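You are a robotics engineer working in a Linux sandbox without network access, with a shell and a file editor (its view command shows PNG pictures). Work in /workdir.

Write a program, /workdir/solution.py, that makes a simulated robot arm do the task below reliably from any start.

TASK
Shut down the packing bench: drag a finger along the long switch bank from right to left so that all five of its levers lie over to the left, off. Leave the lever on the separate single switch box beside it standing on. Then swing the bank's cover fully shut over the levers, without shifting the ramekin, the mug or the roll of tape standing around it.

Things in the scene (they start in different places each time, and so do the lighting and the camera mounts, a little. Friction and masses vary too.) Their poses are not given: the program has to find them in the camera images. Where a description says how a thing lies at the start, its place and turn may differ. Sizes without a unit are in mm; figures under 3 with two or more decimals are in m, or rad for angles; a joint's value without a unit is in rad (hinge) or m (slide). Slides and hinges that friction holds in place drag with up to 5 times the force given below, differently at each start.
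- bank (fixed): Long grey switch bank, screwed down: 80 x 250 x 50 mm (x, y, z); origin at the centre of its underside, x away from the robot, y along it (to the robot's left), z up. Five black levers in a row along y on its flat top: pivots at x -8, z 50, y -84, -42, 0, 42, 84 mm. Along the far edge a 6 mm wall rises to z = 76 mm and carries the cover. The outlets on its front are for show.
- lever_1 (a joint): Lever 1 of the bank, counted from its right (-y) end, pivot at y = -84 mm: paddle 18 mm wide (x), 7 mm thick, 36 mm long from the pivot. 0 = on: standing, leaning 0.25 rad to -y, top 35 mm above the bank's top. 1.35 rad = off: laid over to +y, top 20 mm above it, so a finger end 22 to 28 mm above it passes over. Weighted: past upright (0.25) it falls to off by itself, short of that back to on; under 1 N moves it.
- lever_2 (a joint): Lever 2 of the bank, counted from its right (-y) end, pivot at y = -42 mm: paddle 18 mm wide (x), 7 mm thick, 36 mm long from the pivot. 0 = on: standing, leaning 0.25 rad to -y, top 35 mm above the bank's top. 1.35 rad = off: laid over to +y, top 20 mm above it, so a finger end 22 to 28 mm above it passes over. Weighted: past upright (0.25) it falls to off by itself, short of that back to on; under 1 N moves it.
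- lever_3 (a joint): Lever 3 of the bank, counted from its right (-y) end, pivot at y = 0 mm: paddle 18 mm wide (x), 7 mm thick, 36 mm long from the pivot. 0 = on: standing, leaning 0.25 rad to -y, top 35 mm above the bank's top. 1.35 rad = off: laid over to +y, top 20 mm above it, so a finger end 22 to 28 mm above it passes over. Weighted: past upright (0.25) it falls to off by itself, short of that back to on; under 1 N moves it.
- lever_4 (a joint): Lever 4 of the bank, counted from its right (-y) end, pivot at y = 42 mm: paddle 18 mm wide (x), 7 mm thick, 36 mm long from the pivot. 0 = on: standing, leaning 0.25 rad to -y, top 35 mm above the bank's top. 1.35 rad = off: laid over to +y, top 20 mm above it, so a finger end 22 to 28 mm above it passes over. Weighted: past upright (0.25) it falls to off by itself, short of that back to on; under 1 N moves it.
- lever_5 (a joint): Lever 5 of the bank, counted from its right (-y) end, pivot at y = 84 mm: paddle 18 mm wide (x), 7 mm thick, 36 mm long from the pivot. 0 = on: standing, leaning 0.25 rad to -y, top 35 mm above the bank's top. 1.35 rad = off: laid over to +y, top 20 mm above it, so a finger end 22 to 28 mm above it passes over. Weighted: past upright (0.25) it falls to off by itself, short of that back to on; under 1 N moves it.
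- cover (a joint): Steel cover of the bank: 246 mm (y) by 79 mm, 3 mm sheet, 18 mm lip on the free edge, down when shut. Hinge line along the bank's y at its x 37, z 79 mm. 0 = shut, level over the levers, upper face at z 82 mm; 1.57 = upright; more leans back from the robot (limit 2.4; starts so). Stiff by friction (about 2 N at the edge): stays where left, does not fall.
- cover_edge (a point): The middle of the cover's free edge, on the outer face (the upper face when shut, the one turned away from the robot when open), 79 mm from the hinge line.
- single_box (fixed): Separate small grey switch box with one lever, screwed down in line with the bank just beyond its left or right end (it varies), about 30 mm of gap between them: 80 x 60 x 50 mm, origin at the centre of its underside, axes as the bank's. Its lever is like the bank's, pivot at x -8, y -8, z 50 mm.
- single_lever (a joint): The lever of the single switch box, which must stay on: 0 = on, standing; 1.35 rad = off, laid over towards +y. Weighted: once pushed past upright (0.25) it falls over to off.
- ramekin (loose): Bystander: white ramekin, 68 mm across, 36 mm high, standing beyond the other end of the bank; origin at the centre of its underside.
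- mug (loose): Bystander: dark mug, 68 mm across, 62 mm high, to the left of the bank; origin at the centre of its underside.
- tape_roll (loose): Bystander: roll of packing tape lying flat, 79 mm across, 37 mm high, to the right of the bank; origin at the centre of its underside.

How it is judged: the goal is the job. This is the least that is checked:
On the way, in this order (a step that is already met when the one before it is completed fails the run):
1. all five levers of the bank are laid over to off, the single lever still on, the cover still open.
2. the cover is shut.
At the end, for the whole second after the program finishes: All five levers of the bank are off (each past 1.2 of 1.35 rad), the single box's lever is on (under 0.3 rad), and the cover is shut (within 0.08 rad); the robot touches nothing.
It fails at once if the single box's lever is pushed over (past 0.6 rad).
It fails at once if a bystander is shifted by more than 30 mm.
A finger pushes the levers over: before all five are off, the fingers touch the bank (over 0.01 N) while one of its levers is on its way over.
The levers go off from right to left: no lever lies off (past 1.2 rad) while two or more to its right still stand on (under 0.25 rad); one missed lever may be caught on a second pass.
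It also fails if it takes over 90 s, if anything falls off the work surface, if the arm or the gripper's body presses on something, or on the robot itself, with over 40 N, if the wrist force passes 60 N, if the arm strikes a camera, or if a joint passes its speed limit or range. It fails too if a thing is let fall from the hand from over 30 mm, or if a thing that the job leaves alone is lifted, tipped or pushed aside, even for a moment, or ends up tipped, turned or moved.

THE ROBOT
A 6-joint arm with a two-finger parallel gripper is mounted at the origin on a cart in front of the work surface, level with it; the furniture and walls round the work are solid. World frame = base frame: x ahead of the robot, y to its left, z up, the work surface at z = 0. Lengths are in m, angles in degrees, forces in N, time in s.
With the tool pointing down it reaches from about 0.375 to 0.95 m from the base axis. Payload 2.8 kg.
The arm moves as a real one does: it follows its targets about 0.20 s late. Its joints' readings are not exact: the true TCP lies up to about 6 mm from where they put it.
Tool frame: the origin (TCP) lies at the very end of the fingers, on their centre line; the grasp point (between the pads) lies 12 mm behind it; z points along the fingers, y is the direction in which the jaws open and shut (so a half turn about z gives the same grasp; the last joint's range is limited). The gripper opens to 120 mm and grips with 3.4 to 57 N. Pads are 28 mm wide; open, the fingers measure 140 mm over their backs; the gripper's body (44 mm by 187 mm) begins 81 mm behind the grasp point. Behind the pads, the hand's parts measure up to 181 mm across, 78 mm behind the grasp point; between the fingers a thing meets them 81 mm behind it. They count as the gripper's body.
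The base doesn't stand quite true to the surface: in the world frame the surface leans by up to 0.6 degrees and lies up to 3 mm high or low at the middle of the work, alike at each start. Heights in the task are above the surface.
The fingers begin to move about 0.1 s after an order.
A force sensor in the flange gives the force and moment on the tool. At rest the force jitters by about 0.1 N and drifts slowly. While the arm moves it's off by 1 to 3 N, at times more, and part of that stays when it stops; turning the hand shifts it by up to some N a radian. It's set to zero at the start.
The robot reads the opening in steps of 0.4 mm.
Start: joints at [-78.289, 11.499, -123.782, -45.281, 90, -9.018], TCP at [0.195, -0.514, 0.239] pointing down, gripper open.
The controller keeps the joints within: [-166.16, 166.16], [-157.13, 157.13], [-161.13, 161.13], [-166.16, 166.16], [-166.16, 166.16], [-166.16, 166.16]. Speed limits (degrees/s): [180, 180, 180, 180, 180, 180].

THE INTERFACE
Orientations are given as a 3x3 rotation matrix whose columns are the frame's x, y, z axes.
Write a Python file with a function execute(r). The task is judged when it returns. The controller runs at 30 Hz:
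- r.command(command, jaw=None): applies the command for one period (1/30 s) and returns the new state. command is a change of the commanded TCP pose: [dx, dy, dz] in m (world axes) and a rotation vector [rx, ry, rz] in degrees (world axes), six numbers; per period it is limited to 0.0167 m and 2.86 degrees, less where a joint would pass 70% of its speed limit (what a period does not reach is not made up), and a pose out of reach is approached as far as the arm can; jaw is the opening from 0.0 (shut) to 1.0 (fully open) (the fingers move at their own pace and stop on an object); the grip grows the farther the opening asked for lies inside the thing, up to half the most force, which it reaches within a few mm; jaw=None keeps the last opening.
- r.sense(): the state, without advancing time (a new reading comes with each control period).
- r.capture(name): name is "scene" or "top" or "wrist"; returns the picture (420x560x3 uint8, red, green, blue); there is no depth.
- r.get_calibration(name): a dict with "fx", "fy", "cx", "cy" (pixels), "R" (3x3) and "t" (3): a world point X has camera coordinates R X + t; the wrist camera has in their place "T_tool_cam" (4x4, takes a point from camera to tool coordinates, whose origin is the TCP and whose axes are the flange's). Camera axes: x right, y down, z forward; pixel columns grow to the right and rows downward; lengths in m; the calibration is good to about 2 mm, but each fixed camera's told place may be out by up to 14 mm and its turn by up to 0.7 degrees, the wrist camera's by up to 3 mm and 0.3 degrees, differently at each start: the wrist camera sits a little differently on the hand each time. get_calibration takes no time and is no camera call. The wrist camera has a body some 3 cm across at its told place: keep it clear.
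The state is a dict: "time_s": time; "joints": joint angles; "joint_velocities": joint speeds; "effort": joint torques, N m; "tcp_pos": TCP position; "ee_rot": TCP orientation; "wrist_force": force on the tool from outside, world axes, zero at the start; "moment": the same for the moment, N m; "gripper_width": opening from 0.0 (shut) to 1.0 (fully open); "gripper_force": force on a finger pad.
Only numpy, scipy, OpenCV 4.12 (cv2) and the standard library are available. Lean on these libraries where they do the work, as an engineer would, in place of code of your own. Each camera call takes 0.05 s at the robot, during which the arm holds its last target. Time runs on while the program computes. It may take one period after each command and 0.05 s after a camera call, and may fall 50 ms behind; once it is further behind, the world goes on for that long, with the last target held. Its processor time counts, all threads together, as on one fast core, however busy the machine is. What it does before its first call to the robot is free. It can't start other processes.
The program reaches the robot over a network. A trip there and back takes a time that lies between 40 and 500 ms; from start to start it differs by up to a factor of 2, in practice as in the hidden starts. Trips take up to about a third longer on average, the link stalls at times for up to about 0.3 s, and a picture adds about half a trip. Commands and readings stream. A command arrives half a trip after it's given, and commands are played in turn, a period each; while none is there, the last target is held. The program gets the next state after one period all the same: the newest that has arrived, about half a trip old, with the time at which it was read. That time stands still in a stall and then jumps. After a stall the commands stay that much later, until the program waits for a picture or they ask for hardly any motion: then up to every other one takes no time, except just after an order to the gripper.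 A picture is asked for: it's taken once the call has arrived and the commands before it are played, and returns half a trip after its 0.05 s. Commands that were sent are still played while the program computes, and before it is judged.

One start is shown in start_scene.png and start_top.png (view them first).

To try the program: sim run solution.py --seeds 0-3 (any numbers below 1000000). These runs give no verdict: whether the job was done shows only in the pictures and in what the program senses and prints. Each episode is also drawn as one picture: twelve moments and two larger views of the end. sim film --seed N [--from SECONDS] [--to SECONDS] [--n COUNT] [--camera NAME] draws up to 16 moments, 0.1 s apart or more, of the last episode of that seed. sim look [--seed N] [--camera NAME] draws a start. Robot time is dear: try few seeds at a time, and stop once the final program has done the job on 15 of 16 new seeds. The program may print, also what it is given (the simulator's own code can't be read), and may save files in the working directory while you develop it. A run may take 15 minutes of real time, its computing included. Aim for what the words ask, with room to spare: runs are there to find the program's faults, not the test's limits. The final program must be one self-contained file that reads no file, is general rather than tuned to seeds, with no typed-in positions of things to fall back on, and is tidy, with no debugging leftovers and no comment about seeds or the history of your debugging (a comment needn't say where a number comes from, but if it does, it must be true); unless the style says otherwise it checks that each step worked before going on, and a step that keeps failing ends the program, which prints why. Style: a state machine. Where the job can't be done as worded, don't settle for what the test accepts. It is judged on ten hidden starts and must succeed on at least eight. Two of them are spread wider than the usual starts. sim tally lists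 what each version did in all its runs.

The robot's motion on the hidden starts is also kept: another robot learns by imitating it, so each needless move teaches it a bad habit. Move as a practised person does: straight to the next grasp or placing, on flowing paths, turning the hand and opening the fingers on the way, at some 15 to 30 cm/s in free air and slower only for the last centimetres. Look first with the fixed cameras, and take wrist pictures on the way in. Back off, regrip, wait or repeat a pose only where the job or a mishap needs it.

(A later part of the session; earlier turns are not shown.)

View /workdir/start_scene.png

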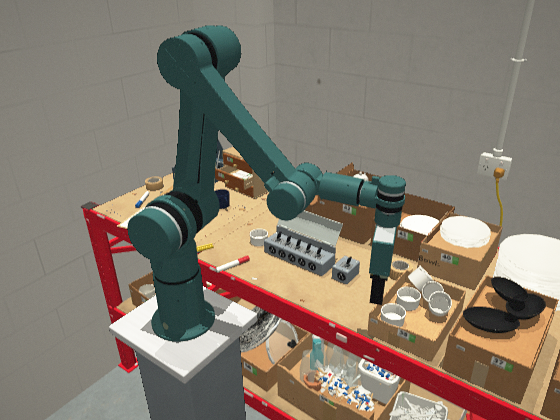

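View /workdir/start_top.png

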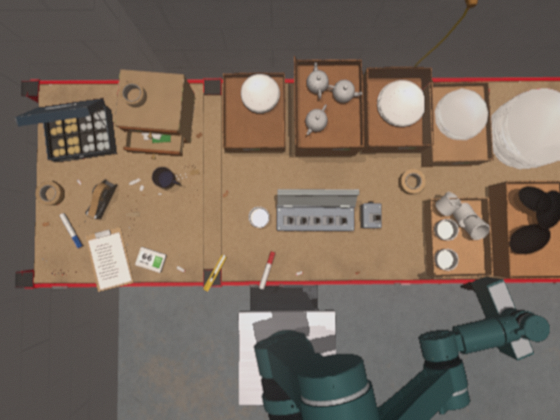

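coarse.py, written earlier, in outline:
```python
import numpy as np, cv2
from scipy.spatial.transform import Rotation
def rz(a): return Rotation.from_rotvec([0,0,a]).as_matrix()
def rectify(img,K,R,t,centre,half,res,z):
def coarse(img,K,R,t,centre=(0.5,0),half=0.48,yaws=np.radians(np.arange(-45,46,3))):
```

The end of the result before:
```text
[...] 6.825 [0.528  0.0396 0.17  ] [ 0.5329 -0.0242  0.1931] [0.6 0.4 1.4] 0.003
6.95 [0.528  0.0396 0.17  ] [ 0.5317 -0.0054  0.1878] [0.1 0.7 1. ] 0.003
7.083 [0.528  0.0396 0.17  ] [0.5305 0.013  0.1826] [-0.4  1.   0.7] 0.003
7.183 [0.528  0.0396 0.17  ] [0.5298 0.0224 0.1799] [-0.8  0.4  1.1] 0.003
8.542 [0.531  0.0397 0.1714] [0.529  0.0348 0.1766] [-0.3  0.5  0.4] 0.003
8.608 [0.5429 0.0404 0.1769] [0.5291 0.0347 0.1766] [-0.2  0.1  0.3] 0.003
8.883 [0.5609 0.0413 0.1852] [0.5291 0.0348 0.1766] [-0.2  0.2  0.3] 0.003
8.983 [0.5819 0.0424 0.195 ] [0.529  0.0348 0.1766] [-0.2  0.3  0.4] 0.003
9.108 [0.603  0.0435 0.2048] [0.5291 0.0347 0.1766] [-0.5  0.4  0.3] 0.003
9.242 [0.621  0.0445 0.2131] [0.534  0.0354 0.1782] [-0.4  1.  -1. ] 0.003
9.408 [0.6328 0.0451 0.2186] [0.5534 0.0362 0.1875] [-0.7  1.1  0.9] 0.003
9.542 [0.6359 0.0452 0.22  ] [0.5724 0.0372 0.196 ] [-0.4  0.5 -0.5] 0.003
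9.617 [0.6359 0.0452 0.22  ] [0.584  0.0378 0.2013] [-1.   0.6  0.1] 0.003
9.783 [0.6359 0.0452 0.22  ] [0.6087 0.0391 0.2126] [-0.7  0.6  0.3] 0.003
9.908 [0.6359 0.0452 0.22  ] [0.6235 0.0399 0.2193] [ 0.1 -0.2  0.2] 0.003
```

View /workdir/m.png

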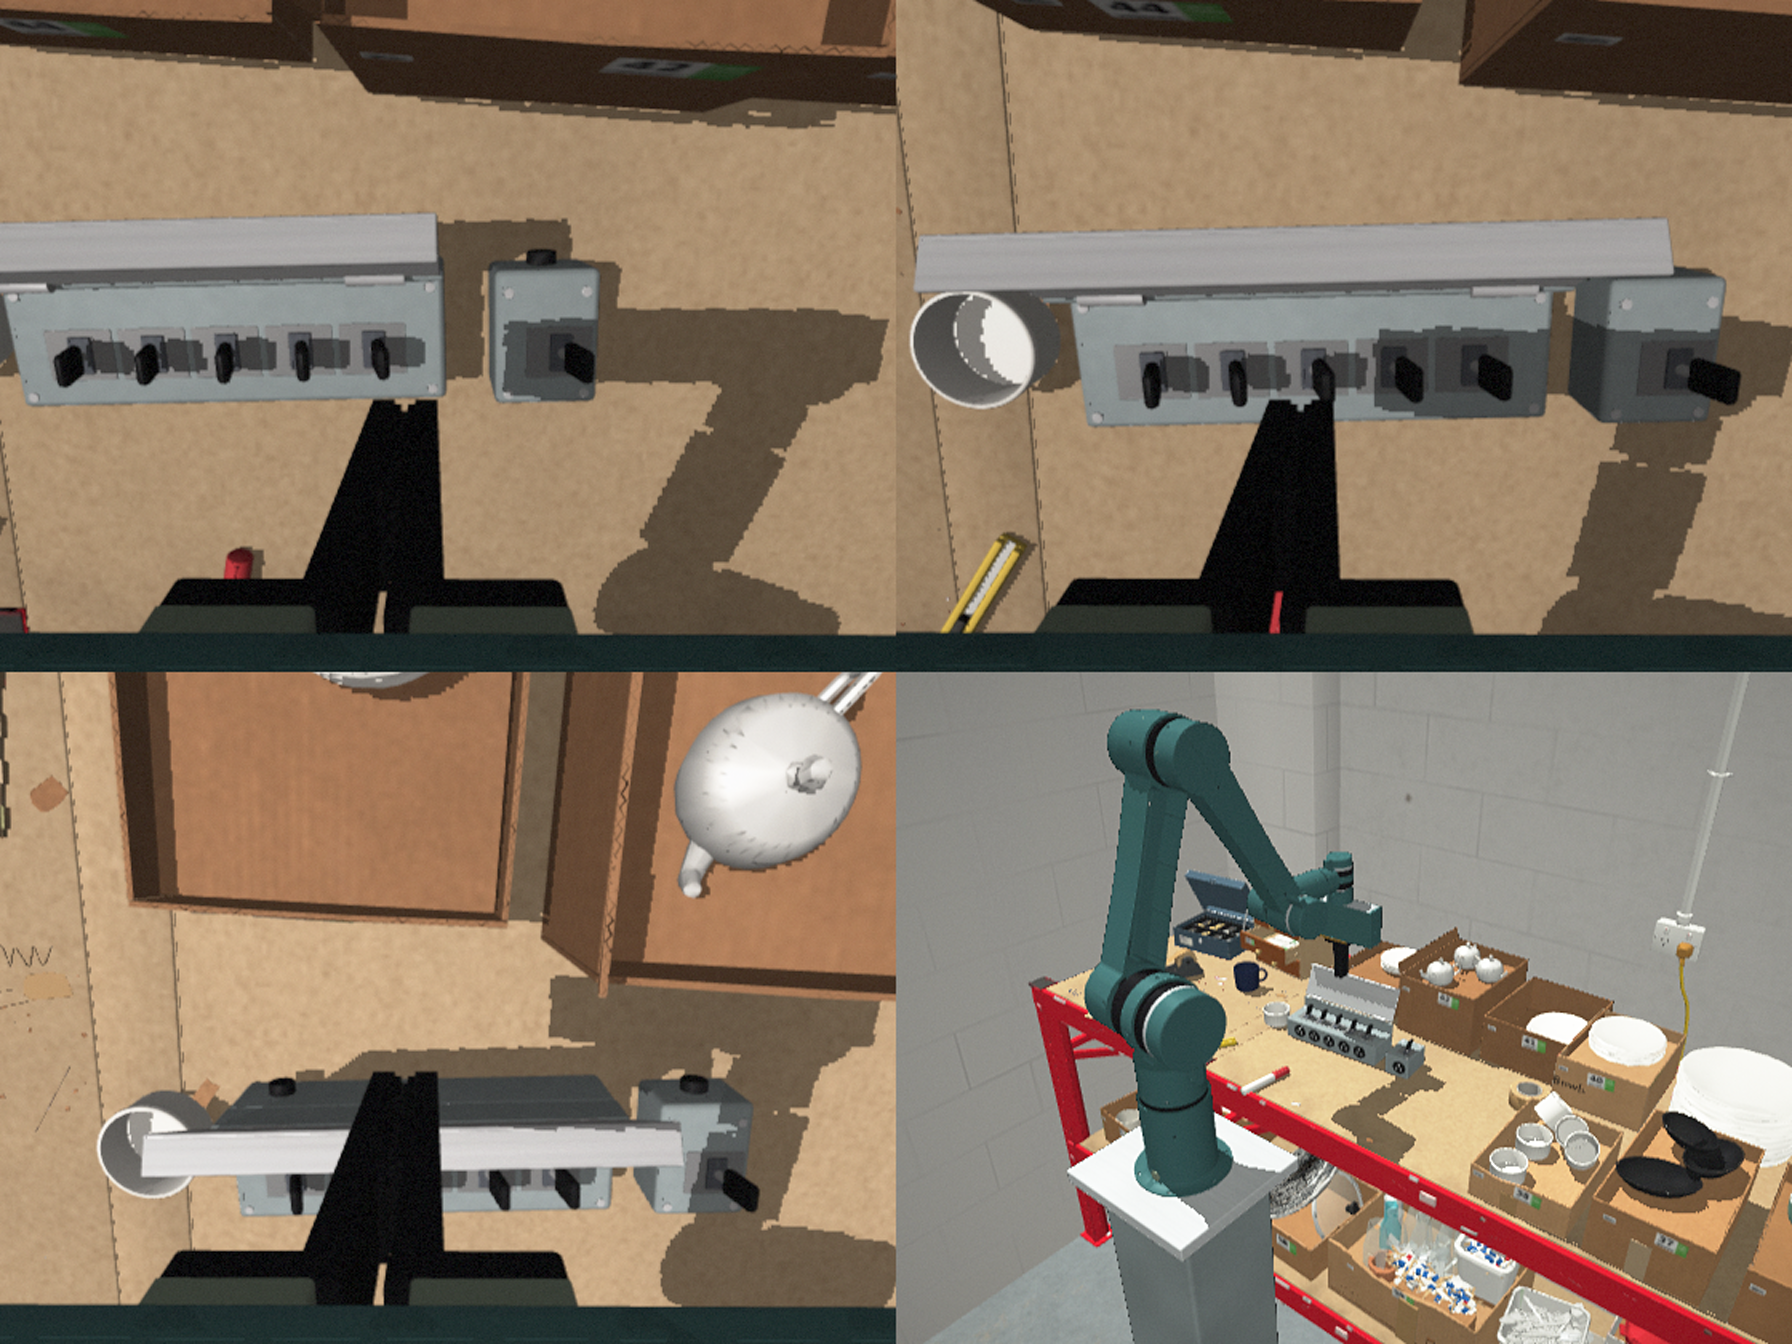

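```bash
cd /workdir; cat > an1.py <<'E'
import pickle,cv2,numpy as np
from coarse import *
np.set_printoptions(precision=4,suppress=True)
d=pickle.load(open('data/p1.pkl','rb'))
p=d['pics']; K=Kof(d['cal']);T=d['cal']['T_tool_cam']
a=cv2.resize(p[2][1][125:265,0:390],None,fx=4.5,fy=4.5,interpolation=cv2.INTER_CUBIC)
b=cv2.resize(p[3][1][135:275,100:490],None,fx=4.5,fy=4.5,interpolation=cv2.INTER_CUBIC)
cv2.imwrite('m.png',(255*(np.vstack([a,b])[...,::-1]/255.)**0.6).astype(np.uint8))
def P(s):
    R=(s['ee_rot']@T[:3,:3]).T; c=s['tcp_pos']+s['ee_rot']@T[:3,3]; return K@np.c_[R,-R@c]
for u,v in [((201,14),(377,202)),((199,38),(317,157)),((228,57),(340,167))]:
  X=cv2.triangulatePoints(P(p[2][2]),P(p[4][2]),np.array(u,float),np.array(v,float)); print((X[:3]/X[3]).T)
print(p[2][1][225,180:200].mean(1).round(), p[3][1][238,360:395].mean(1).round())
E
python3 an1.py
```

View /workdir/m.png

```text
[[ 0.6587 -0.039   0.1514]]
[[ 0.671  -0.0112  0.0165]]
[[ 0.6593 -0.0367  0.0047]]
[122. 100.  82.  68.  67.  25.  25.  43.  49.  21.  17.   6.  17.  33.
  41.  44.  64.  65.  62.  58.] [42. 39. 38. 33.  0.  3. 12.  6.  9.  9.  8. 18. 10.  9.  6. 17. 18.  4.
  2. 13.  9. 15. 20. 12. 23. 52. 73. 75. 75. 76. 77. 75. 75. 75. 75.]
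```

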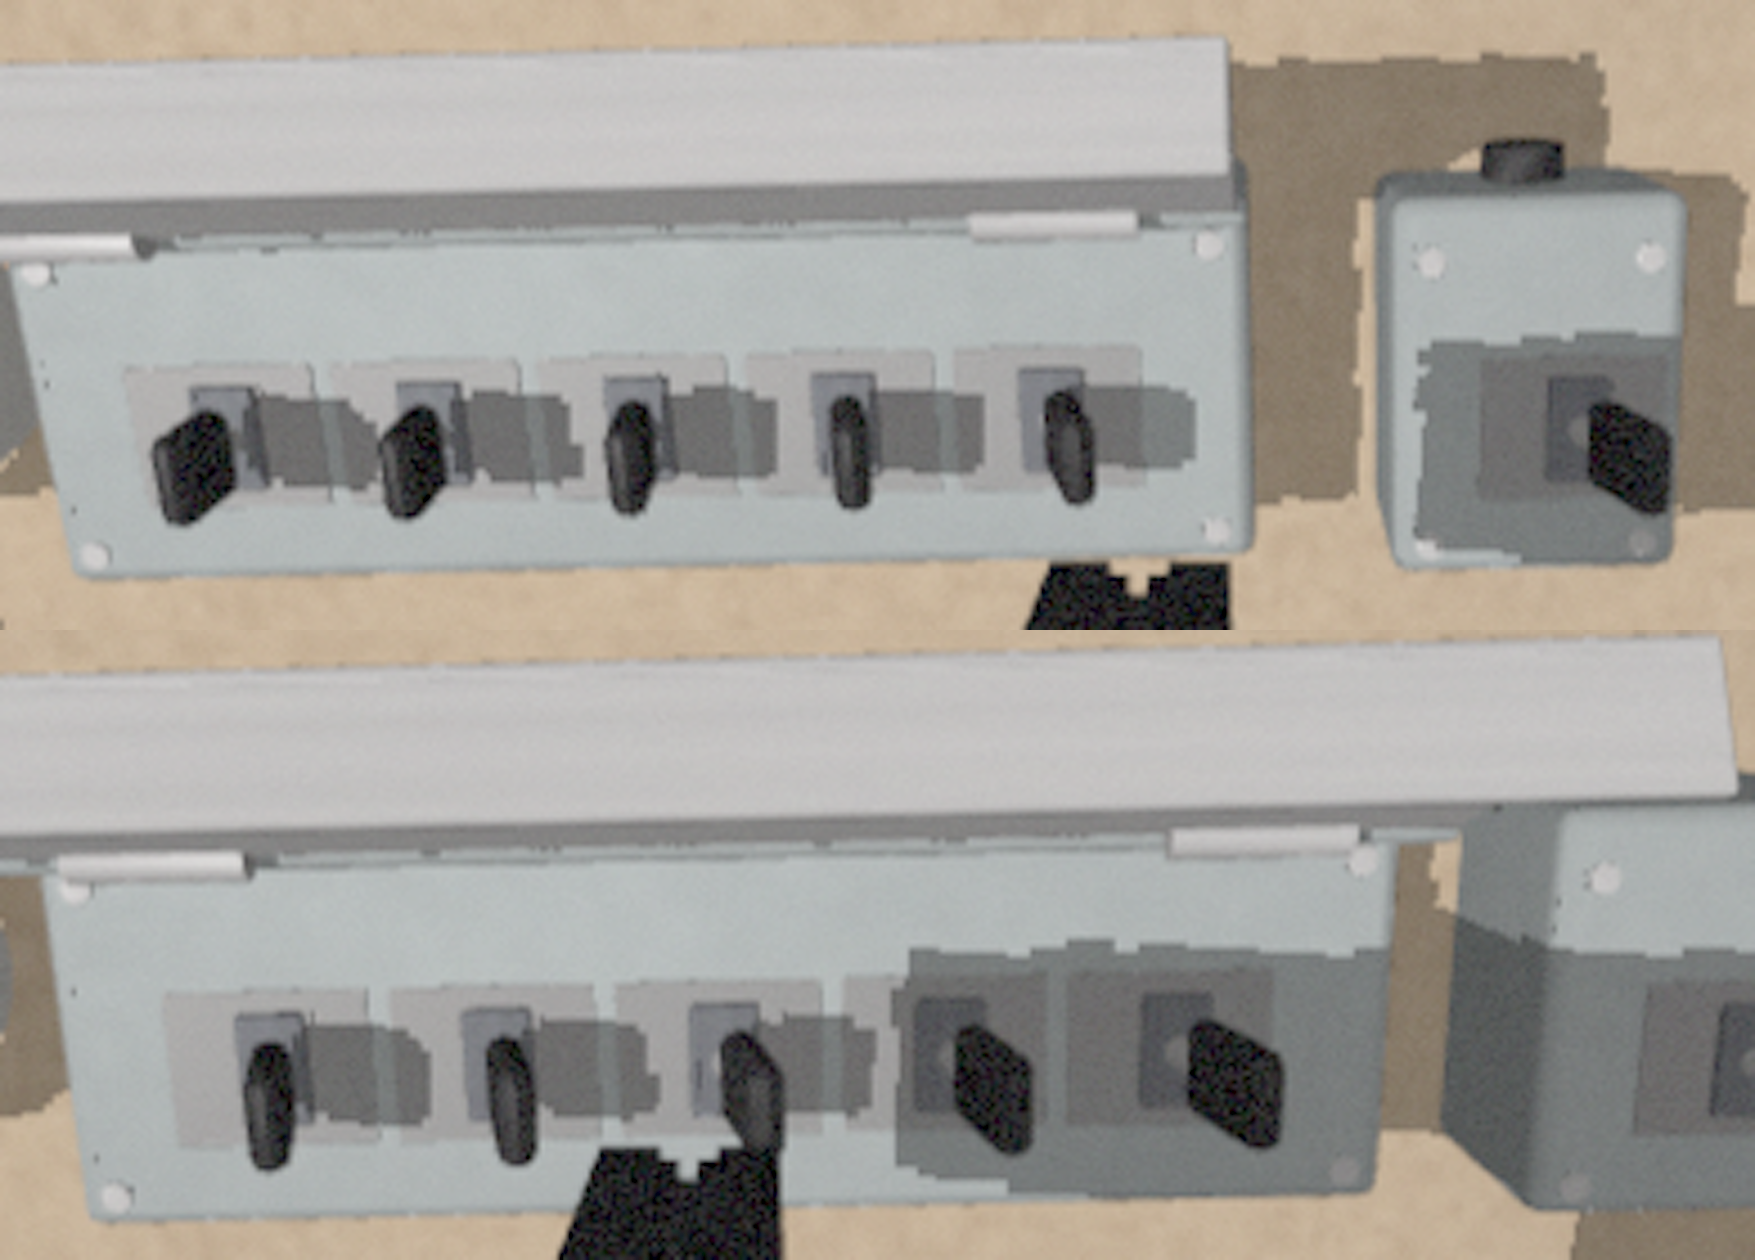

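```bash
cd /workdir; cat > vision.py <<'E'
import itertools
from dataclasses import dataclass

import cv2
import numpy as np
from scipy.ndimage import map_coordinates
from scipy.optimize import least_squares
from scipy.spatial.transform import Rotation

# The bank in its own frame (m, rad).
BANK_HALF_X, BANK_HALF_Y, BANK_TOP = 0.040, 0.125, 0.050
LEVER_X = -0.008
LEVER_YS = (-0.084, -0.042, 0.0, 0.042, 0.084)
LEVER_WIDTH, LEVER_THICKNESS, LEVER_LENGTH = 0.018, 0.007, 0.036
LEVER_ON, LEVER_OFF = -0.25, 1.10  # lean from upright towards +y
LEVER_ROUNDING = 0.003
LEVER_HUB = 0.008  # the paddle shows from this far out of its pivot
HINGE_X, HINGE_Z = 0.037, 0.079
COVER_WIDTH, COVER_HALF_Y, COVER_SHEET, COVER_LIP = 0.079, 0.123, 0.003, 0.018
COVER_LIMIT = 2.4


class StepFailed(Exception):
    """A step of the job did not work."""


def turn_about_z(angle):
    return Rotation.from_rotvec([0.0, 0.0, angle]).as_matrix()


def grid(xs, ys, zs):
    return np.array(list(itertools.product(xs, ys, zs)), dtype=float)


@dataclass
class Bank:
    """Pose of the bank in the world."""

    origin: np.ndarray
    yaw: float

    def to_world(self, points):
        return np.asarray(points) @ turn_about_z(self.yaw).T + self.origin

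    def hand_rotation(self):
        """Fingers down, jaws along the bank, wrist camera on the far side."""
        return turn_about_z(self.yaw) @ np.diag([1.0, -1.0, -1.0])


def lever_point(pivot_y, lean, across, through, along):
    """Bank coordinates of a point given in a paddle's own axes."""
    sin, cos = np.sin(lean), np.cos(lean)
    return [LEVER_X + across, pivot_y + along * sin + through * cos,
            BANK_TOP + along * cos - through * sin]


def cover_point(angle, radius, outward, y):
    """Bank coordinates of a point `radius` from the hinge and `outward` of the sheet's inside."""
    sin, cos = np.sin(angle), np.cos(angle)
    return np.stack(np.broadcast_arrays(HINGE_X - radius * cos + outward * sin, y,
                                        HINGE_Z + radius * sin + outward * cos), axis=-1)


class View:
    """A picture with the camera pose it was taken from."""

    def __init__(self, picture, calibration, rotation, position):
        self.rotation, self.position = rotation, position
        self.matrix = np.array([[calibration["fx"], 0.0, calibration["cx"]],
                                [0.0, calibration["fy"], calibration["cy"]],
                                [0.0, 0.0, 1.0]])
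        colour = cv2.GaussianBlur(picture.astype(np.float32), (0, 0), 0.7) + 10.0
        self.brightness = np.log(colour.mean(axis=2))
        # The bench and cartons are brown and the bank is grey, in light and in shadow.
        self.warmth = (colour[..., 0] - colour[..., 2]) / (colour[..., 0] + colour[..., 2])

    def project(self, points):
        rays = (points - self.position) @ (self.matrix @ self.rotation).T
        return rays[..., :2] / rays[..., 2:]

    def focal_over_depth(self, point):
        return self.matrix[0, 0] / ((point - self.position) @ self.rotation[2])


def sample(image, pixels):
    return map_coordinates(image, [pixels[..., 1], pixels[..., 0]], order=1, mode="nearest")


def match_bank(view, guess, reach, cell, yaws):
    """Search round `guess` for a grey block with a row of five dark levers: (score, pose)."""
    margin = round(0.17 / cell)
    half = round(reach / cell) + margin
    to_plane = np.array([[cell, 0.0, guess[0] - half * cell],
                         [0.0, cell, guess[1] - half * cell],
                         [0.0, 0.0, BANK_TOP]])
    homography = view.matrix @ view.rotation @ (to_plane - np.outer(view.position, [0, 0, 1]))
    warmth, brightness = (
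        cv2.warpPerspective(image, homography, (2 * half + 1,) * 2, borderMode=cv2.BORDER_REPLICATE,
                            flags=cv2.INTER_LINEAR | cv2.WARP_INVERSE_MAP)
        for image in (view.warmth, view.brightness))
    grey = np.clip((0.15 - warmth) / 0.1, 0.0, 1.0)
    window = np.ones((2 * round(0.014 / cell) + 1,) * 2)
    dark = np.minimum(cv2.morphologyEx(brightness, cv2.MORPH_BLACKHAT, window), 1.0)

    top = grid(np.arange(-0.06, 0.045, 0.002), np.arange(-0.144, 0.145, 0.002), [BANK_TOP])
    outside = np.maximum(-top[:, 0] - BANK_HALF_X, np.abs(top[:, 1]) - BANK_HALF_Y)
    block, surround = top[outside < -0.002], top[outside > 0.004]
    deck = block[np.abs(block[:, 0] - LEVER_X) < 0.025]
    paddles = np.array([lever_point(y, LEVER_ON, *p) for y in LEVER_YS for p in grid(
        np.linspace(-0.007, 0.007, 8), (-0.002, 0.0, 0.002), np.linspace(0.012, 0.034, 6))])

    def kernel(points, yaw):
        rays = Bank(np.r_[guess, 0.0], yaw).to_world(points) - view.position
        hits = view.position + rays * (BANK_TOP - view.position[2]) / rays[:, 2:]
        cells = np.rint((hits[:, :2] - guess) / cell).astype(int) + margin
        size = 2 * margin + 1
        counts = np.bincount(cells[:, 1] * size + cells[:, 0], minlength=size * size)
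        return (counts.reshape(size, size) / len(points)).astype(np.float32)

    found = []
    for yaw in yaws:
        scores = (cv2.matchTemplate(grey, kernel(block, yaw) - kernel(surround, yaw), cv2.TM_CCORR)
                  + cv2.matchTemplate(dark, kernel(paddles, yaw) - kernel(deck, yaw), cv2.TM_CCORR))
        _, score, _, place = cv2.minMaxLoc(scores)
        shift = (np.array(place) + margin - half) * cell
        found.append((score, Bank(np.r_[guess + shift, 0.0], yaw)))
    return max(found, key=lambda candidate: candidate[0])


def paddle_core(pivot_y, lean):
    """Corners of the box that, grown by the rounding, makes a paddle."""
    across = LEVER_WIDTH / 2 - LEVER_ROUNDING
    through = LEVER_THICKNESS / 2 - LEVER_ROUNDING
    return np.array([lever_point(pivot_y, lean, *corner) for corner in grid(
        (-across, across), (-through, through),
        (LEVER_HUB + LEVER_ROUNDING, LEVER_LENGTH - LEVER_ROUNDING))])


def paddle_outlines(view, bank):
    """Outlines of the standing paddles: core points, outward pixel normals, pixel offsets."""
    angles = np.linspace(0.0, 2 * np.pi, 24, endpoint=False)
    fan = np.c_[np.cos(angles), np.sin(angles)]
    points, normals, offsets = [], [], []
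    for pivot_y in LEVER_YS:
        core = paddle_core(pivot_y, LEVER_ON)
        world = bank.to_world(core)
        pixels = view.project(world)
        points.append(core[np.argmax(fan @ pixels.T, axis=1)])
        normals.append(fan)
        offsets.append(np.full(len(fan), LEVER_ROUNDING * view.focal_over_depth(world[0])))
    return np.vstack(points), np.vstack(normals), np.concatenate(offsets)


def refine_bank(view, bank):
    """Fit place, height and yaw to the standing paddles' outlines: (share that fits, pose)."""
    for reach in (4.0, 3.0, 2.0, 2.0):
        points, normals, offsets = paddle_outlines(view, bank)
        steps = np.arange(-reach, reach + 0.01, 0.1)
        outline = view.project(bank.to_world(points)) + offsets[:, None] * normals
        along = normals[:, None]
        probes = outline[:, None] + steps[None, :, None] * along
        rise = sample(view.brightness, probes + 0.7 * along) - sample(view.brightness, probes - 0.7 * along)
        edges = outline + steps[rise.argmax(axis=1), None] * normals
        weights = np.sqrt(np.clip(rise.max(axis=1) / 0.6, 0.0, 1.0))

        def misfit(pose):
            pixels = view.project(Bank(pose[:3], pose[3]).to_world(points))
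            return ((pixels - edges) * normals).sum(axis=1) + offsets

        pose = least_squares(lambda p: weights * misfit(p), np.r_[bank.origin, bank.yaw],
                             loss="soft_l1", f_scale=0.5, x_scale=[1, 1, 3, 10]).x
        bank = Bank(pose[:3], pose[3])
    return np.mean((np.abs(misfit(pose)) < 1.0) & (weights > 0.5)), bank


def levers_standing(view, bank):
    """Which levers stand on, by the best-fitting silhouette of the row: (fit, flags)."""
    corners = view.project(bank.to_world(grid(
        (LEVER_X - 0.011, LEVER_X + 0.011), (-0.100, 0.120), (BANK_TOP, BANK_TOP + 0.035))))

    def mask(pixels, grow=0):
        image = np.zeros(view.brightness.shape, np.uint8)
        hull = cv2.convexHull(np.rint(pixels).astype(np.int32))
        cv2.fillConvexPoly(image, hull, 1)
        cv2.polylines(image, [hull], True, 1, 2 * grow + 1)
        return image > 0

    row = mask(corners)
    grow = int(LEVER_ROUNDING * view.focal_over_depth(bank.to_world([LEVER_X, 0.0, BANK_TOP])))
    shapes = [[mask(view.project(bank.to_world(paddle_core(y, lean))), grow)[row]
               for lean in (LEVER_OFF, LEVER_ON)] for y in LEVER_YS]
    dark = -view.brightness[row]
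    fits = []
    for flags in itertools.product((False, True), repeat=len(LEVER_YS)):
        silhouette = np.any([shape[on] for shape, on in zip(shapes, flags)], axis=0)
        fits.append((np.corrcoef(silhouette, dark)[0, 1], flags))
    return max(fits)


def cover_scores(view, bank, angles, outward, image, side):
    ys = np.linspace(-0.11, 0.11, 45)
    pixels = view.project(bank.to_world(cover_point(angles[:, None], COVER_WIDTH, outward, ys)))
    step = np.array([0.0, side])
    return np.median(sample(image, pixels + step) - sample(image, pixels - step), axis=1)
E
cat > an2.py <<'E'
import pickle,time
from vision import *
import matplotlib
E
cat > an2.py <<'E'
import pickle,time
from vision import *
np.set_printoptions(precision=4,suppress=True,linewidth=200)
d=pickle.load(open('data/p1.pkl','rb')); T=d['cal']['T_tool_cam']
c=pickle.load(open('data/p0.pkl','rb'))['top'][1]
for i in range(1,9):
  im=cv2.imread(f'pics/look_{i}.png')[...,::-1].copy()
  t=time.process_time();v=View(im,c,c['R'],-c['R'].T@c['t']);b=match_bank(v,np.array([0.5,0]),0.36,0.004,np.radians(np.arange(-48,49,4)));print(b,time.process_time()-t)
out=[]
for tag,im,s in d['pics'][:4]:
    t=time.process_time()
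    v=View(im,d['cal'],(s['ee_rot']@T[:3,:3]).T,s['tcp_pos']+s['ee_rot']@T[:3,3])
    sc,b=match_bank(v,d['b'][1],0.05,0.002,d['b'][2]+np.radians(np.arange(-6,6.1,1.5)))
    f,b2=refine_bank(v,b); print(tag,sc,b,f,b2,levers_standing(v,b2),time.process_time()-t)
    A=np.arange(1.5,2.46,0.005)
    for o,img in ((0.003,v.warmth),(0.003,-v.brightness),(-0.015,v.brightness),(-0.018,v.brightness)):
        q=cover_scores(v,b2,A,o,img,-1); print(o,A[q.argmax()],q.max())
    big=cv2.resize(im,None,fx=4,fy=4,interpolation=cv2.INTER_CUBIC)
    p,n,o=paddle_outlines(v,b2)
    pts=list(v.project(b2.to_world(p))+n*o[:,None])+list(v.project(b2.to_world(grid((-.04,.04),np.linspace(-.125,.125,11),[.05]))))+list(v.project(b2.to_world(grid(np.linspace(-.04,.04,9),(-.125,.125),[.05]))))
    for u in pts: cv2.circle(big,tuple(np.rint(u*4+1.5).astype(int)),1,(255,0,0),-1)
    out.append(big[500:1100,:1700] if tag!='b' else big[500:1100,400:2100])
cv2.imwrite('m.png',np.vstack(out[2:])[...,::-1])
L=d['log']; C=np.array([c for c,s in L])+[0.0011,-0.0048,0.0066]
from scipy.interpolate import interp1d
D=interp1d(np.arange(len(C)),C,axis=0)(np.arange(0,len(C)-1,0.02))
print(np.array([np.r_[s['time_s'],1000*(s['tcp_pos']-D[np.linalg.norm(D-s['tcp_pos'],axis=1).argmin()])] for c,s in L[20::4]]).round(1))
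E
python3 an2.py
```

View /workdir/m.png

```text
(1.6390674114227295, Bank(origin=array([0.476, 0.016, 0.   ]), yaw=np.float64(0.13962634015954636))) 0.08195028699999996
(1.614880919456482, Bank(origin=array([0.504, 0.044, 0.   ]), yaw=np.float64(0.06981317007977318))) 0.07839818999999992
(1.6199774742126465, Bank(origin=array([0.492, 0.02 , 0.   ]), yaw=np.float64(0.13962634015954636))) 0.07861963299999997
(1.679105520248413, Bank(origin=array([ 0.472, -0.048,  0.   ]), yaw=np.float64(-0.13962634015954636))) 0.07972363699999985
(1.5353267192840576, Bank(origin=array([0.488, 0.064, 0.   ]), yaw=np.float64(-0.3490658503988659))) 0.07674148800000014
(1.4803417921066284, Bank(origin=array([0.46 , 0.068, 0.   ]), yaw=np.float64(0.06981317007977318))) 0.07836130599999991
(1.6327505111694336, Bank(origin=array([0.524, 0.184, 0.   ]), yaw=np.float64(-0.3490658503988659))) 0.07964431299999997
(1.5949478149414062, Bank(origin=array([0.416, 0.112, 0.   ]), yaw=np.float64(0.3490658503988659))) 0.09192088899999984
a 1.5404717922210693 Bank(origin=array([0.524, 0.04 , 0.   ]), yaw=np.float64(0.13089969389957473)) 0.5166666666666667 Bank(origin=array([ 0.5216,  0.0432, -0.0059]), yaw=np.float64(0.0953949976783613)) (np.float64(0.7208387839600622), (True, True, True, True, True)) 0.09563809300000004
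0.003 1.9949999999999894 0.12261121
0.003 1.6599999999999966 0.22599936
-0.015 1.9799999999999898 0.39346504
-0.018 2.014999999999989 0.3889985
a2 1.4902184009552002 Bank(origin=array([0.52 , 0.034, 0.   ]), yaw=np.float64(0.10471975511965978)) 0.5333333333333333 Bank(origin=array([ 0.5172,  0.0367, -0.0047]), yaw=np.float64(0.0744465062021081)) (np.float64(0.7282316103382789), (True, True, True, True, True)) 0.08566426599999999
0.003 1.9999999999999893 0.1252715
0.003 1.6949999999999958 0.23410273
-0.015 1.9849999999999897 0.3831315
-0.018 2.019999999999989 0.3877039
a3 1.4960191249847412 Bank(origin=array([0.52 , 0.034, 0.   ]), yaw=np.float64(0.10471975511965978)) 0.5166666666666667 Bank(origin=array([ 0.5173,  0.0365, -0.0045]), yaw=np.float64(0.07651115730029556)) (np.float64(0.7223253133030199), (True, True, True, True, True)) 0.07155409400000012
0.003 1.9949999999999894 0.12204513
0.003 1.6949999999999958 0.22947073
-0.015 1.9799999999999898 0.38291693
-0.018 2.014999999999989 0.3791175
b 1.3665714263916016 Bank(origin=array([0.518, 0.036, 0.   ]), yaw=np.float64(0.07853981633974483)) 0.45 Bank(origin=array([ 0.5163,  0.0355, -0.0048]), yaw=np.float64(0.07916328296514709)) (np.float64(0.7005673079142933), (True, True, True, True, True)) 0.057517461000000214
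0.003 2.0049999999999892 0.115709305
0.003 1.729999999999995 0.23029375
-0.015 1.9899999999999896 0.36136436
-0.018 2.024999999999989 0.3582492
[[ 1.4 -2.   1.2 -4.4]
 [ 1.5 -0.7  0.4 -1.7]
 [ 1.6 -0.5  0.3 -1. ]
 [ 1.7 -0.1  0.  -0.3]
 [ 1.9  0.1 -0.1 -0. ]
 [ 2.   0.3 -0.2  0.2]
 [ 2.1  0.4 -0.3  0.3]
 [ 2.3  0.5 -0.5  0.4]
 [ 2.3  0.5 -0.4  0.4]
 [ 2.4  0.6 -0.4  0.6]
 [ 2.7  1.2 -0.6  3.7]
 [ 2.8 -0.4  0.4  2.9]
 [ 3.  -2.6  2.   0.7]
 [ 3.1 -2.2  1.9  1.1]
 [ 3.2 -2.4  2.   1.1]
 [ 4.7  0.  -0.   0. ]
 [ 4.7  0.  -0.   0. ]
 [ 5.   0.  -0.  -0. ]
 [ 5.1 -0.  -0.  -0. ]
 [ 5.9 -0.  -0.  -0. ]
 [ 6.  -0.  -0.  -0. ]
 [ 6.2 -0.  -0.  -0. ]
 [ 6.2 -0.  -0.   0. ]
 [ 6.4  0.3  0.1  0.4]
 [ 6.5  2.   0.4  1.3]
 [ 6.6  1.2  0.2  0.6]
 [ 6.8  0.7  0.1  0.3]
 [ 7.   0.5  0.1  0.2]
 [ 7.1  0.3  0.   0. ]
 [ 7.2  0.  -0.  -0.1]
 [ 8.5 -0.1 -0.  -0. ]
 [ 8.6 -0.  -0.  -0. ]
 [ 8.9 -0.1 -0.  -0. ]
 [ 9.  -0.1 -0.  -0. ]
 [ 9.1 -0.1 -0.  -0. ]
 [ 9.2  0.2  0.4 -0.6]
 [ 9.4  0.1  0.1 -0.3]
 [ 9.5  0.2  0.1 -0.6]
 [ 9.6  0.2  0.1 -0.6]
 [ 9.8  0.3  0.1 -0.8]
 [ 9.9  0.4  0.2 -0.9]]
```

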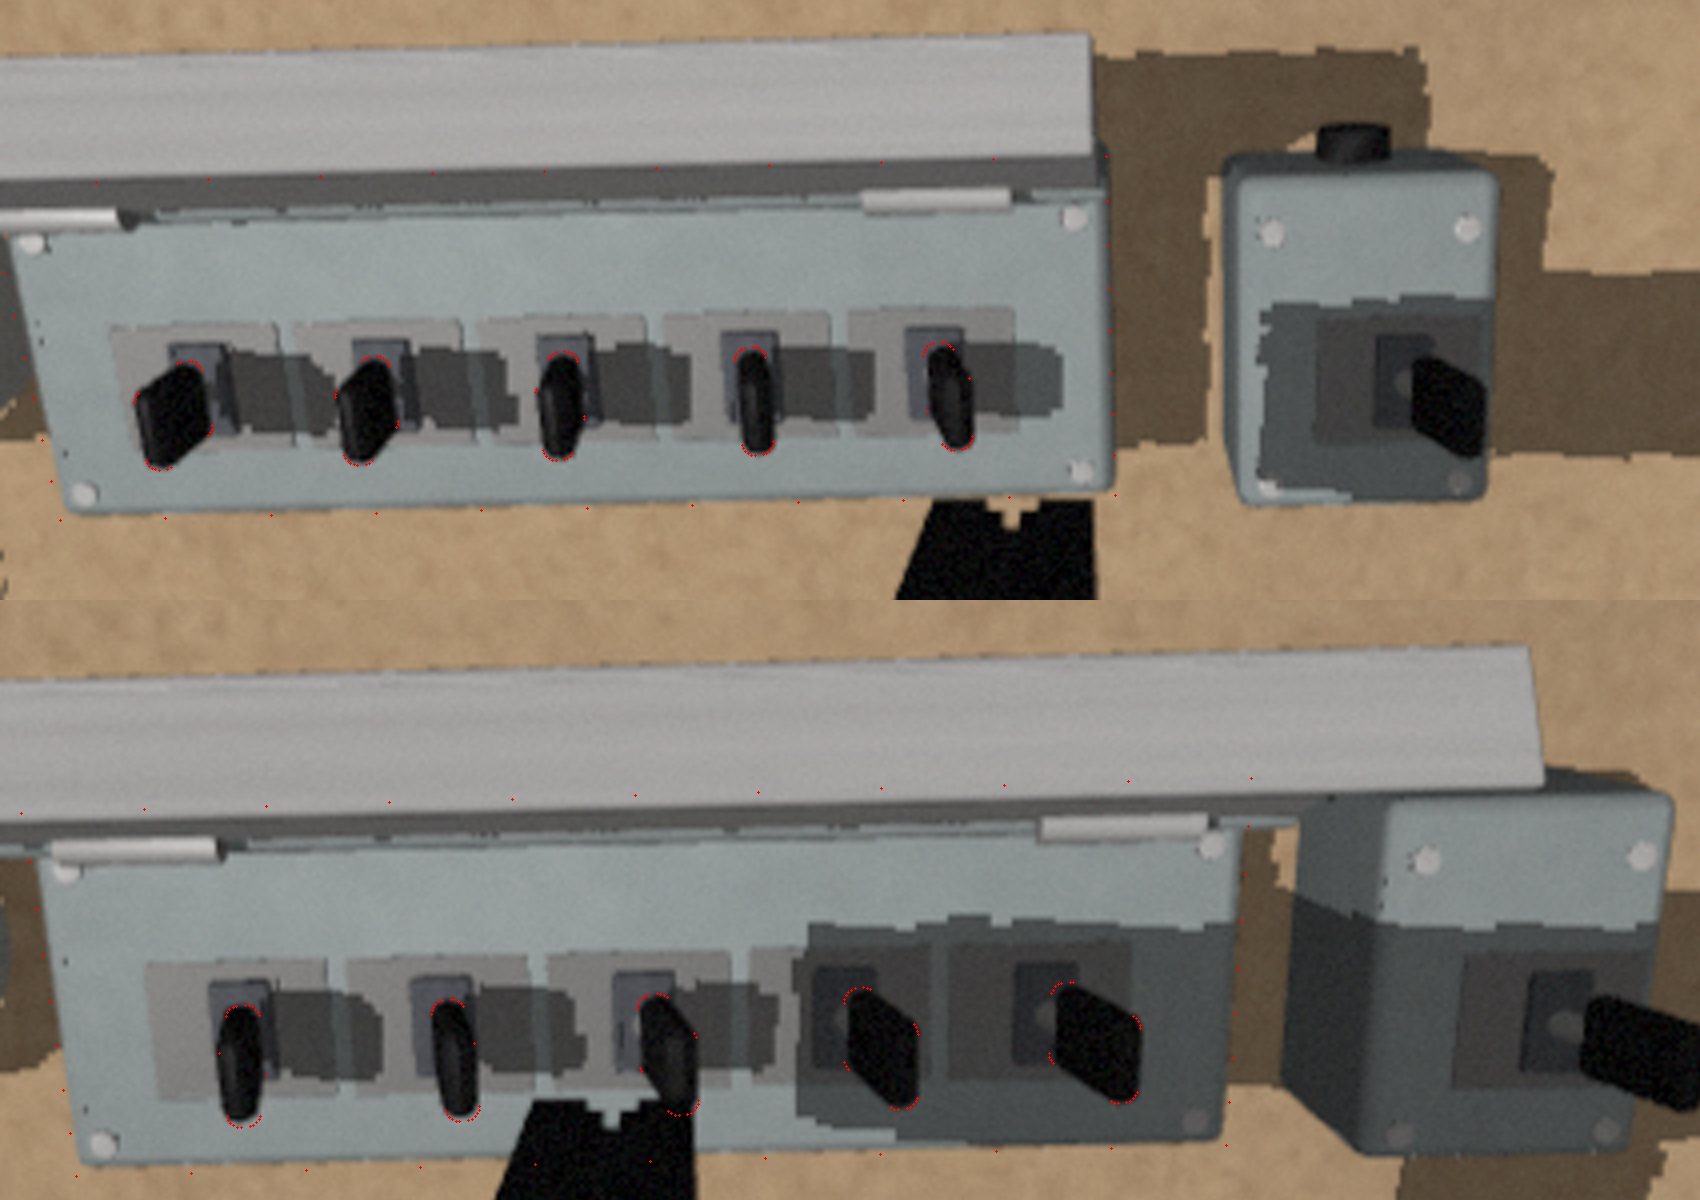

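```bash
cd /workdir; mkdir -p tops; for s in $(seq 100 147); do f=$(sim look --seed $s --camera top | sed 's/picture: //'); mv $f tops/$s.png; done
cat > an3.py <<'E'
import pickle,glob
from vision import *
np.set_printoptions(precision=3,suppress=True,linewidth=200)
c=pickle.load(open('data/p0.pkl','rb'))['top'][1]
o=[]
for f in sorted(glob.glob('tops/*.png')):
  im=cv2.imread(f)[...,::-1].copy()
  v=View(im,c,c['R'],-c['R'].T@c['t']);sc,b=match_bank(v,np.array([0.5,0]),0.36,0.004,np.radians(np.arange(-48,49,4)))
  row=b.to_world(grid([-.008],np.linspace(-.125,.1,20),[0]))
  print(f,round(sc,2),b.origin[:2],round(np.degrees(b.yaw)),np.linalg.norm(row,axis=1).min().round(3),b.to_world([.13,.04,0])[:2])
  cv2.polylines(im,[v.project(b.to_world(np.array([[-.04,-.125,.05],[.04,-.125,.05],[.04,.125,.05],[-.04,.125,.05]]))).astype(np.int32)],True,(0,255,0))
  cv2.putText(im,f[5:8],(150,280),0,0.5,(0,0,0),1)
  o.append(im[120:290,140:420])
cv2.imwrite('m.png',np.vstack([np.hstack(o[i:i+6]) for i in range(0,48,6)])[...,::-1])
E
python3 an3.py
```

View /workdir/m.png

```text
tops/100.png 1.48 [0.424 0.156] -8 0.4 [0.558 0.178]
tops/101.png 1.67 [ 0.384 -0.096] -24 0.382 [ 0.519 -0.112]
tops/102.png 1.56 [ 0.488 -0.044] -8 0.481 [ 0.622 -0.022]
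tops/103.png 1.63 [ 0.464 -0.072] -12 0.461 [ 0.599 -0.06 ]
tops/104.png 1.64 [ 0.472 -0.012] -8 0.461 [0.606 0.01 ]
tops/105.png 1.61 [0.512 0.1  ] 8 0.513 [0.635 0.158]
tops/106.png 1.65 [ 0.48  -0.032] -12 0.468 [ 0.615 -0.02 ]
tops/107.png 1.66 [0.432 0.012] 32 0.384 [0.521 0.115]
tops/108.png 1.64 [ 0.464 -0.06 ] -28 0.432 [ 0.598 -0.086]
tops/109.png 1.66 [0.456 0.06 ] -20 0.409 [0.592 0.053]
tops/110.png 1.51 [0.488 0.116] 16 0.493 [0.602 0.19 ]
tops/111.png 1.52 [ 0.424 -0.008] 0 0.416 [0.554 0.032]
tops/112.png 1.6 [0.416 0.044] -20 0.373 [0.552 0.037]
tops/113.png 1.53 [ 0.52  -0.032] 0 0.512 [0.65  0.008]
tops/114.png 1.66 [ 0.476 -0.188] 4 0.47 [ 0.603 -0.139]
tops/115.png 1.53 [0.392 0.072] 8 0.39 [0.515 0.13 ]
tops/116.png 1.51 [0.496 0.16 ] 12 0.51 [0.615 0.226]
tops/117.png 1.61 [ 0.448 -0.016] -20 0.419 [ 0.584 -0.023]
tops/118.png 1.57 [0.472 0.188] 16 0.498 [0.586 0.262]
tops/119.png 1.49 [0.52 0.1 ] -16 0.478 [0.656 0.103]
tops/120.png 1.68 [ 0.416 -0.088] -12 0.417 [ 0.551 -0.076]
tops/121.png 1.46 [0.48  0.056] 8 0.475 [0.603 0.114]
tops/122.png 1.49 [ 0.468 -0.076] -16 0.463 [ 0.604 -0.073]
tops/123.png 1.43 [ 0.488 -0.184] -16 0.512 [ 0.624 -0.181]
tops/124.png 1.65 [ 0.384 -0.044] -8 0.378 [ 0.518 -0.022]
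tops/125.png 1.48 [0.504 0.044] -16 0.468 [0.64  0.047]
tops/126.png 1.62 [0.516 0.156] 4 0.518 [0.643 0.205]
tops/127.png 1.58 [ 0.456 -0.044] 0 0.448 [ 0.586 -0.004]
tops/128.png 1.72 [ 0.42  -0.016] -4 0.412 [0.552 0.015]
tops/129.png 1.7 [ 0.376 -0.148] -8 0.385 [ 0.51  -0.126]
tops/130.png 1.7 [ 0.424 -0.12 ] -12 0.432 [ 0.559 -0.108]
tops/131.png 1.6 [0.528 0.072] -32 0.456 [0.659 0.037]
tops/132.png 1.57 [0.44  0.072] 4 0.436 [0.567 0.121]
tops/133.png 1.53 [ 0.464 -0.044] 8 0.445 [0.587 0.014]
tops/134.png 1.6 [ 0.408 -0.008] 12 0.389 [0.527 0.058]
tops/135.png 1.43 [ 0.504 -0.136] 8 0.484 [ 0.627 -0.078]
tops/136.png 1.51 [ 0.452 -0.04 ] 0 0.444 [0.582 0.   ]
tops/137.png 1.68 [0.472 0.036] 16 0.456 [0.586 0.11 ]
tops/138.png 1.46 [0.44  0.044] 20 0.421 [0.548 0.126]
tops/139.png 1.6 [ 0.388 -0.04 ] -16 0.376 [ 0.524 -0.037]
tops/140.png 1.6 [ 0.492 -0.04 ] -24 0.459 [ 0.627 -0.056]
tops/141.png 1.43 [0.472 0.212] -20 0.433 [0.608 0.205]
tops/142.png 1.56 [ 0.444 -0.036] 20 0.406 [0.552 0.046]
tops/143.png 1.49 [0.42  0.128] 4 0.42 [0.547 0.177]
tops/144.png 1.5 [ 0.448 -0.184] -40 0.454 [ 0.573 -0.237]
tops/145.png 1.62 [ 0.468 -0.116] -16 0.474 [ 0.604 -0.113]
tops/146.png 1.54 [0.476 0.008] 0 0.468 [0.606 0.048]
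tops/147.png 1.63 [0.46  0.152] -4 0.444 [0.592 0.183]
```

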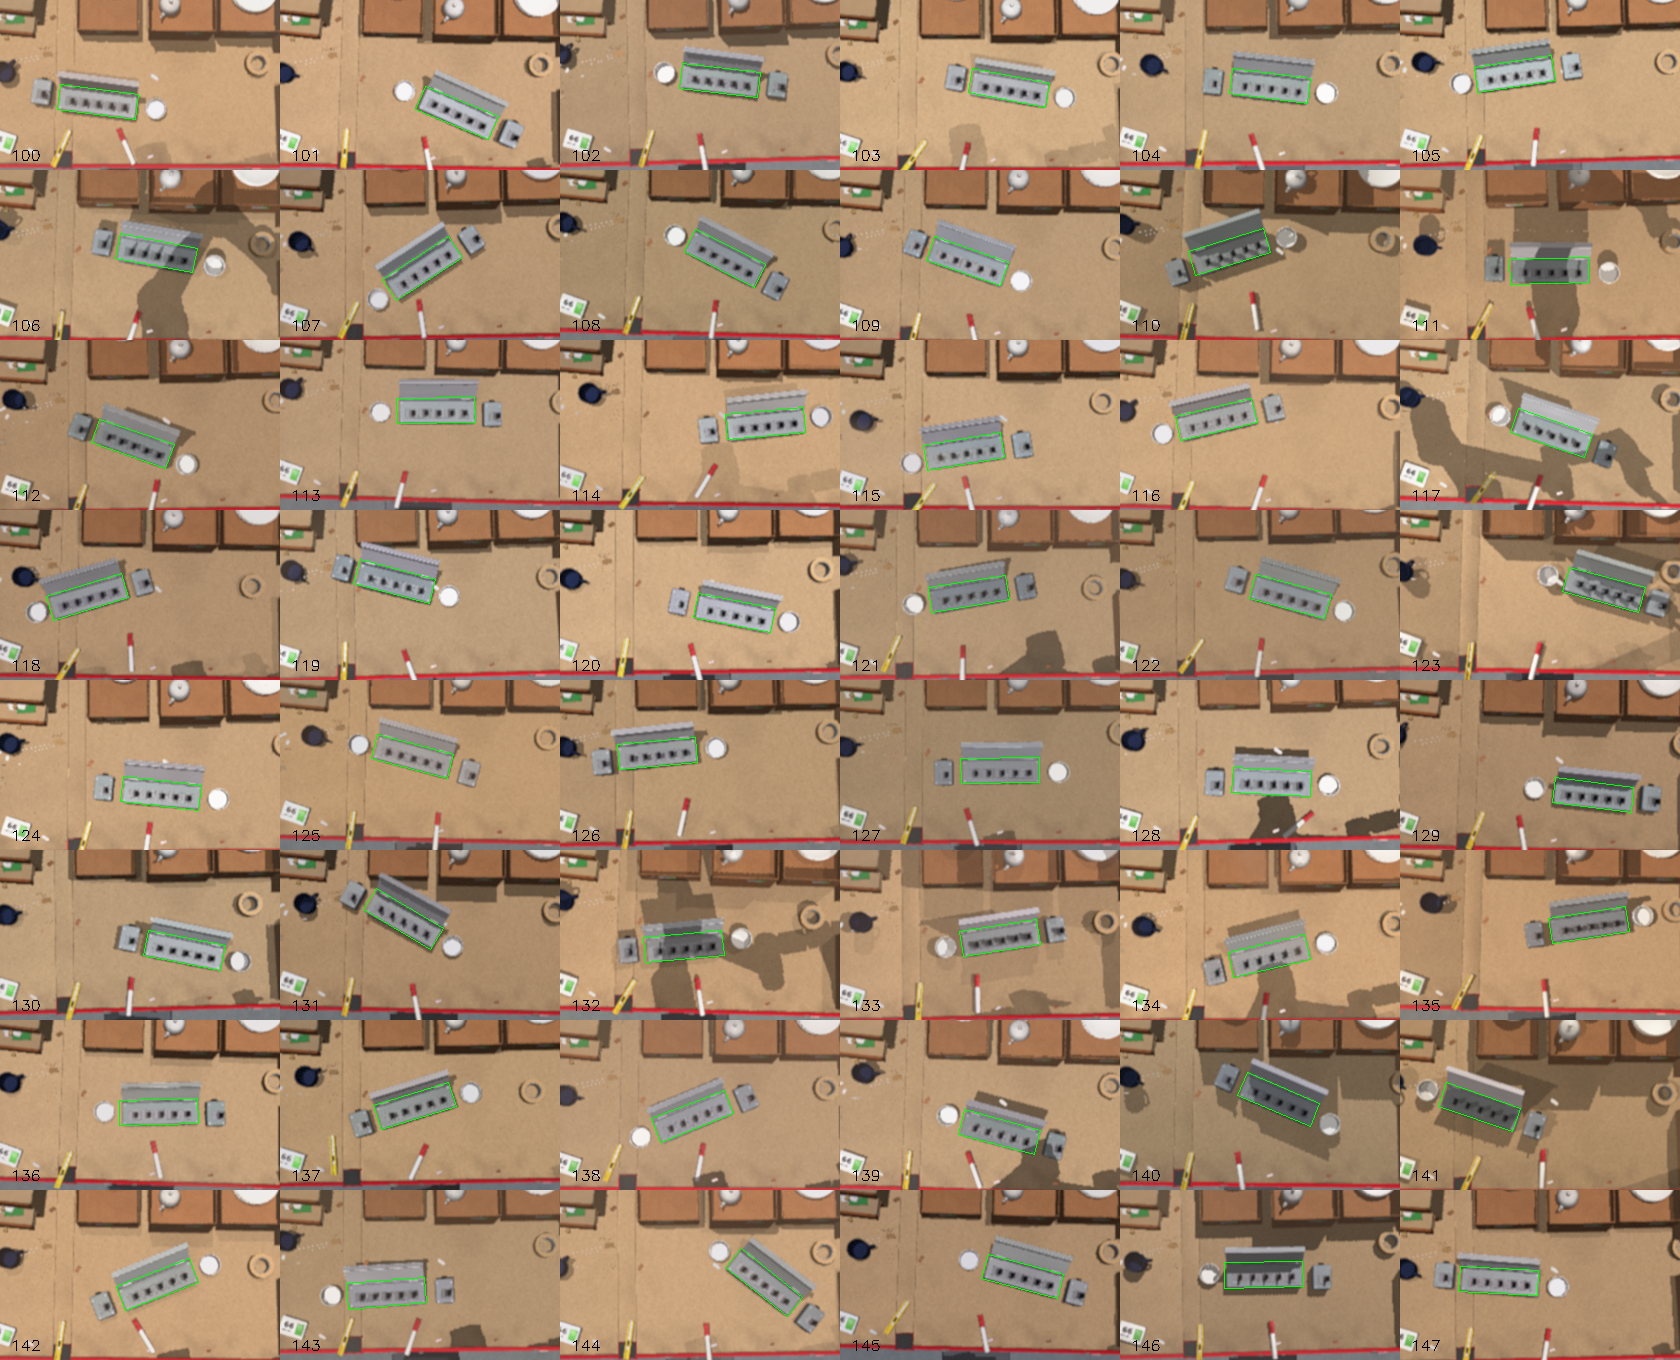

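```bash
cd /workdir; cat > kin.py <<'E'
import pickle,numpy as np
from scipy.optimize import least_squares
np.set_printoptions(precision=4,suppress=True,linewidth=200)
L=pickle.load(open('data/p1.pkl','rb'))['log']
Q=np.radians([s['joints'] for c,s in L]);P=np.array([s['tcp_pos'] for c,s in L]);Z=np.array([s['ee_rot'][:,2] for c,s in L])
def fk(p,q,z):
    a=q[...,1];b=a-q[...,2];c=b+q[...,3]
    r=p[0]*np.sin(a)+p[1]*np.sin(b)+p[2]*np.sin(c);h=p[3]+p[0]*np.cos(a)+p[1]*np.cos(b)+p[2]*np.cos(c)
    return np.stack([r*np.cos(q[...,0])-p[4]*np.sin(q[...,0]),r*np.sin(q[...,0])+p[4]*np.cos(q[...,0]),h],-1)+z*p[5]
o=least_squares(lambda p:(fk(p,Q,Z)-P).ravel(),[.5,.5,.1,.1,.1,.3]);print(o.x,abs(o.fun).max())
for r in (0.33,0.35,0.375,0.4):
  for z in (0.075,0.14,0.22):
    f=lambda q:fk(o.x,np.r_[q,np.pi/2-q[1]+q[2]],np.array([0,0,-1]))-[r,0,z]
    s=least_squares(f,[0,0.1,-2.4]);print(r,z,np.degrees(s.x))
E
python3 kin.py
```

```text
[0.4193 0.369  0.1999 0.3299 0.0862 0.2401] 1.9169466014545833e-10
0.33 0.075 [ -15.1474   39.6819 -164.1619]
0.33 0.14 [ -15.1474    8.4459 -162.6694]
0.33 0.22 [ -15.1474  -19.0809 -155.2263]
0.35 0.075 [ -14.2629   36.3802 -160.8757]
0.35 0.14 [ -14.2629    9.9152 -159.6154]
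0.35 0.22 [ -14.2629  -14.687  -152.9669]
0.375 0.075 [ -13.2939   34.0105 -156.8538]
0.375 0.14 [ -13.2939   11.757  -155.793 ]
0.375 0.22 [ -13.2939   -9.8743 -149.9328]
0.4 0.075 [ -12.4493   32.8221 -152.8779]
0.4 0.14 [ -12.4493   13.607  -151.9579]
0.4 0.22 [ -12.4493   -5.6353 -146.717 ]
```

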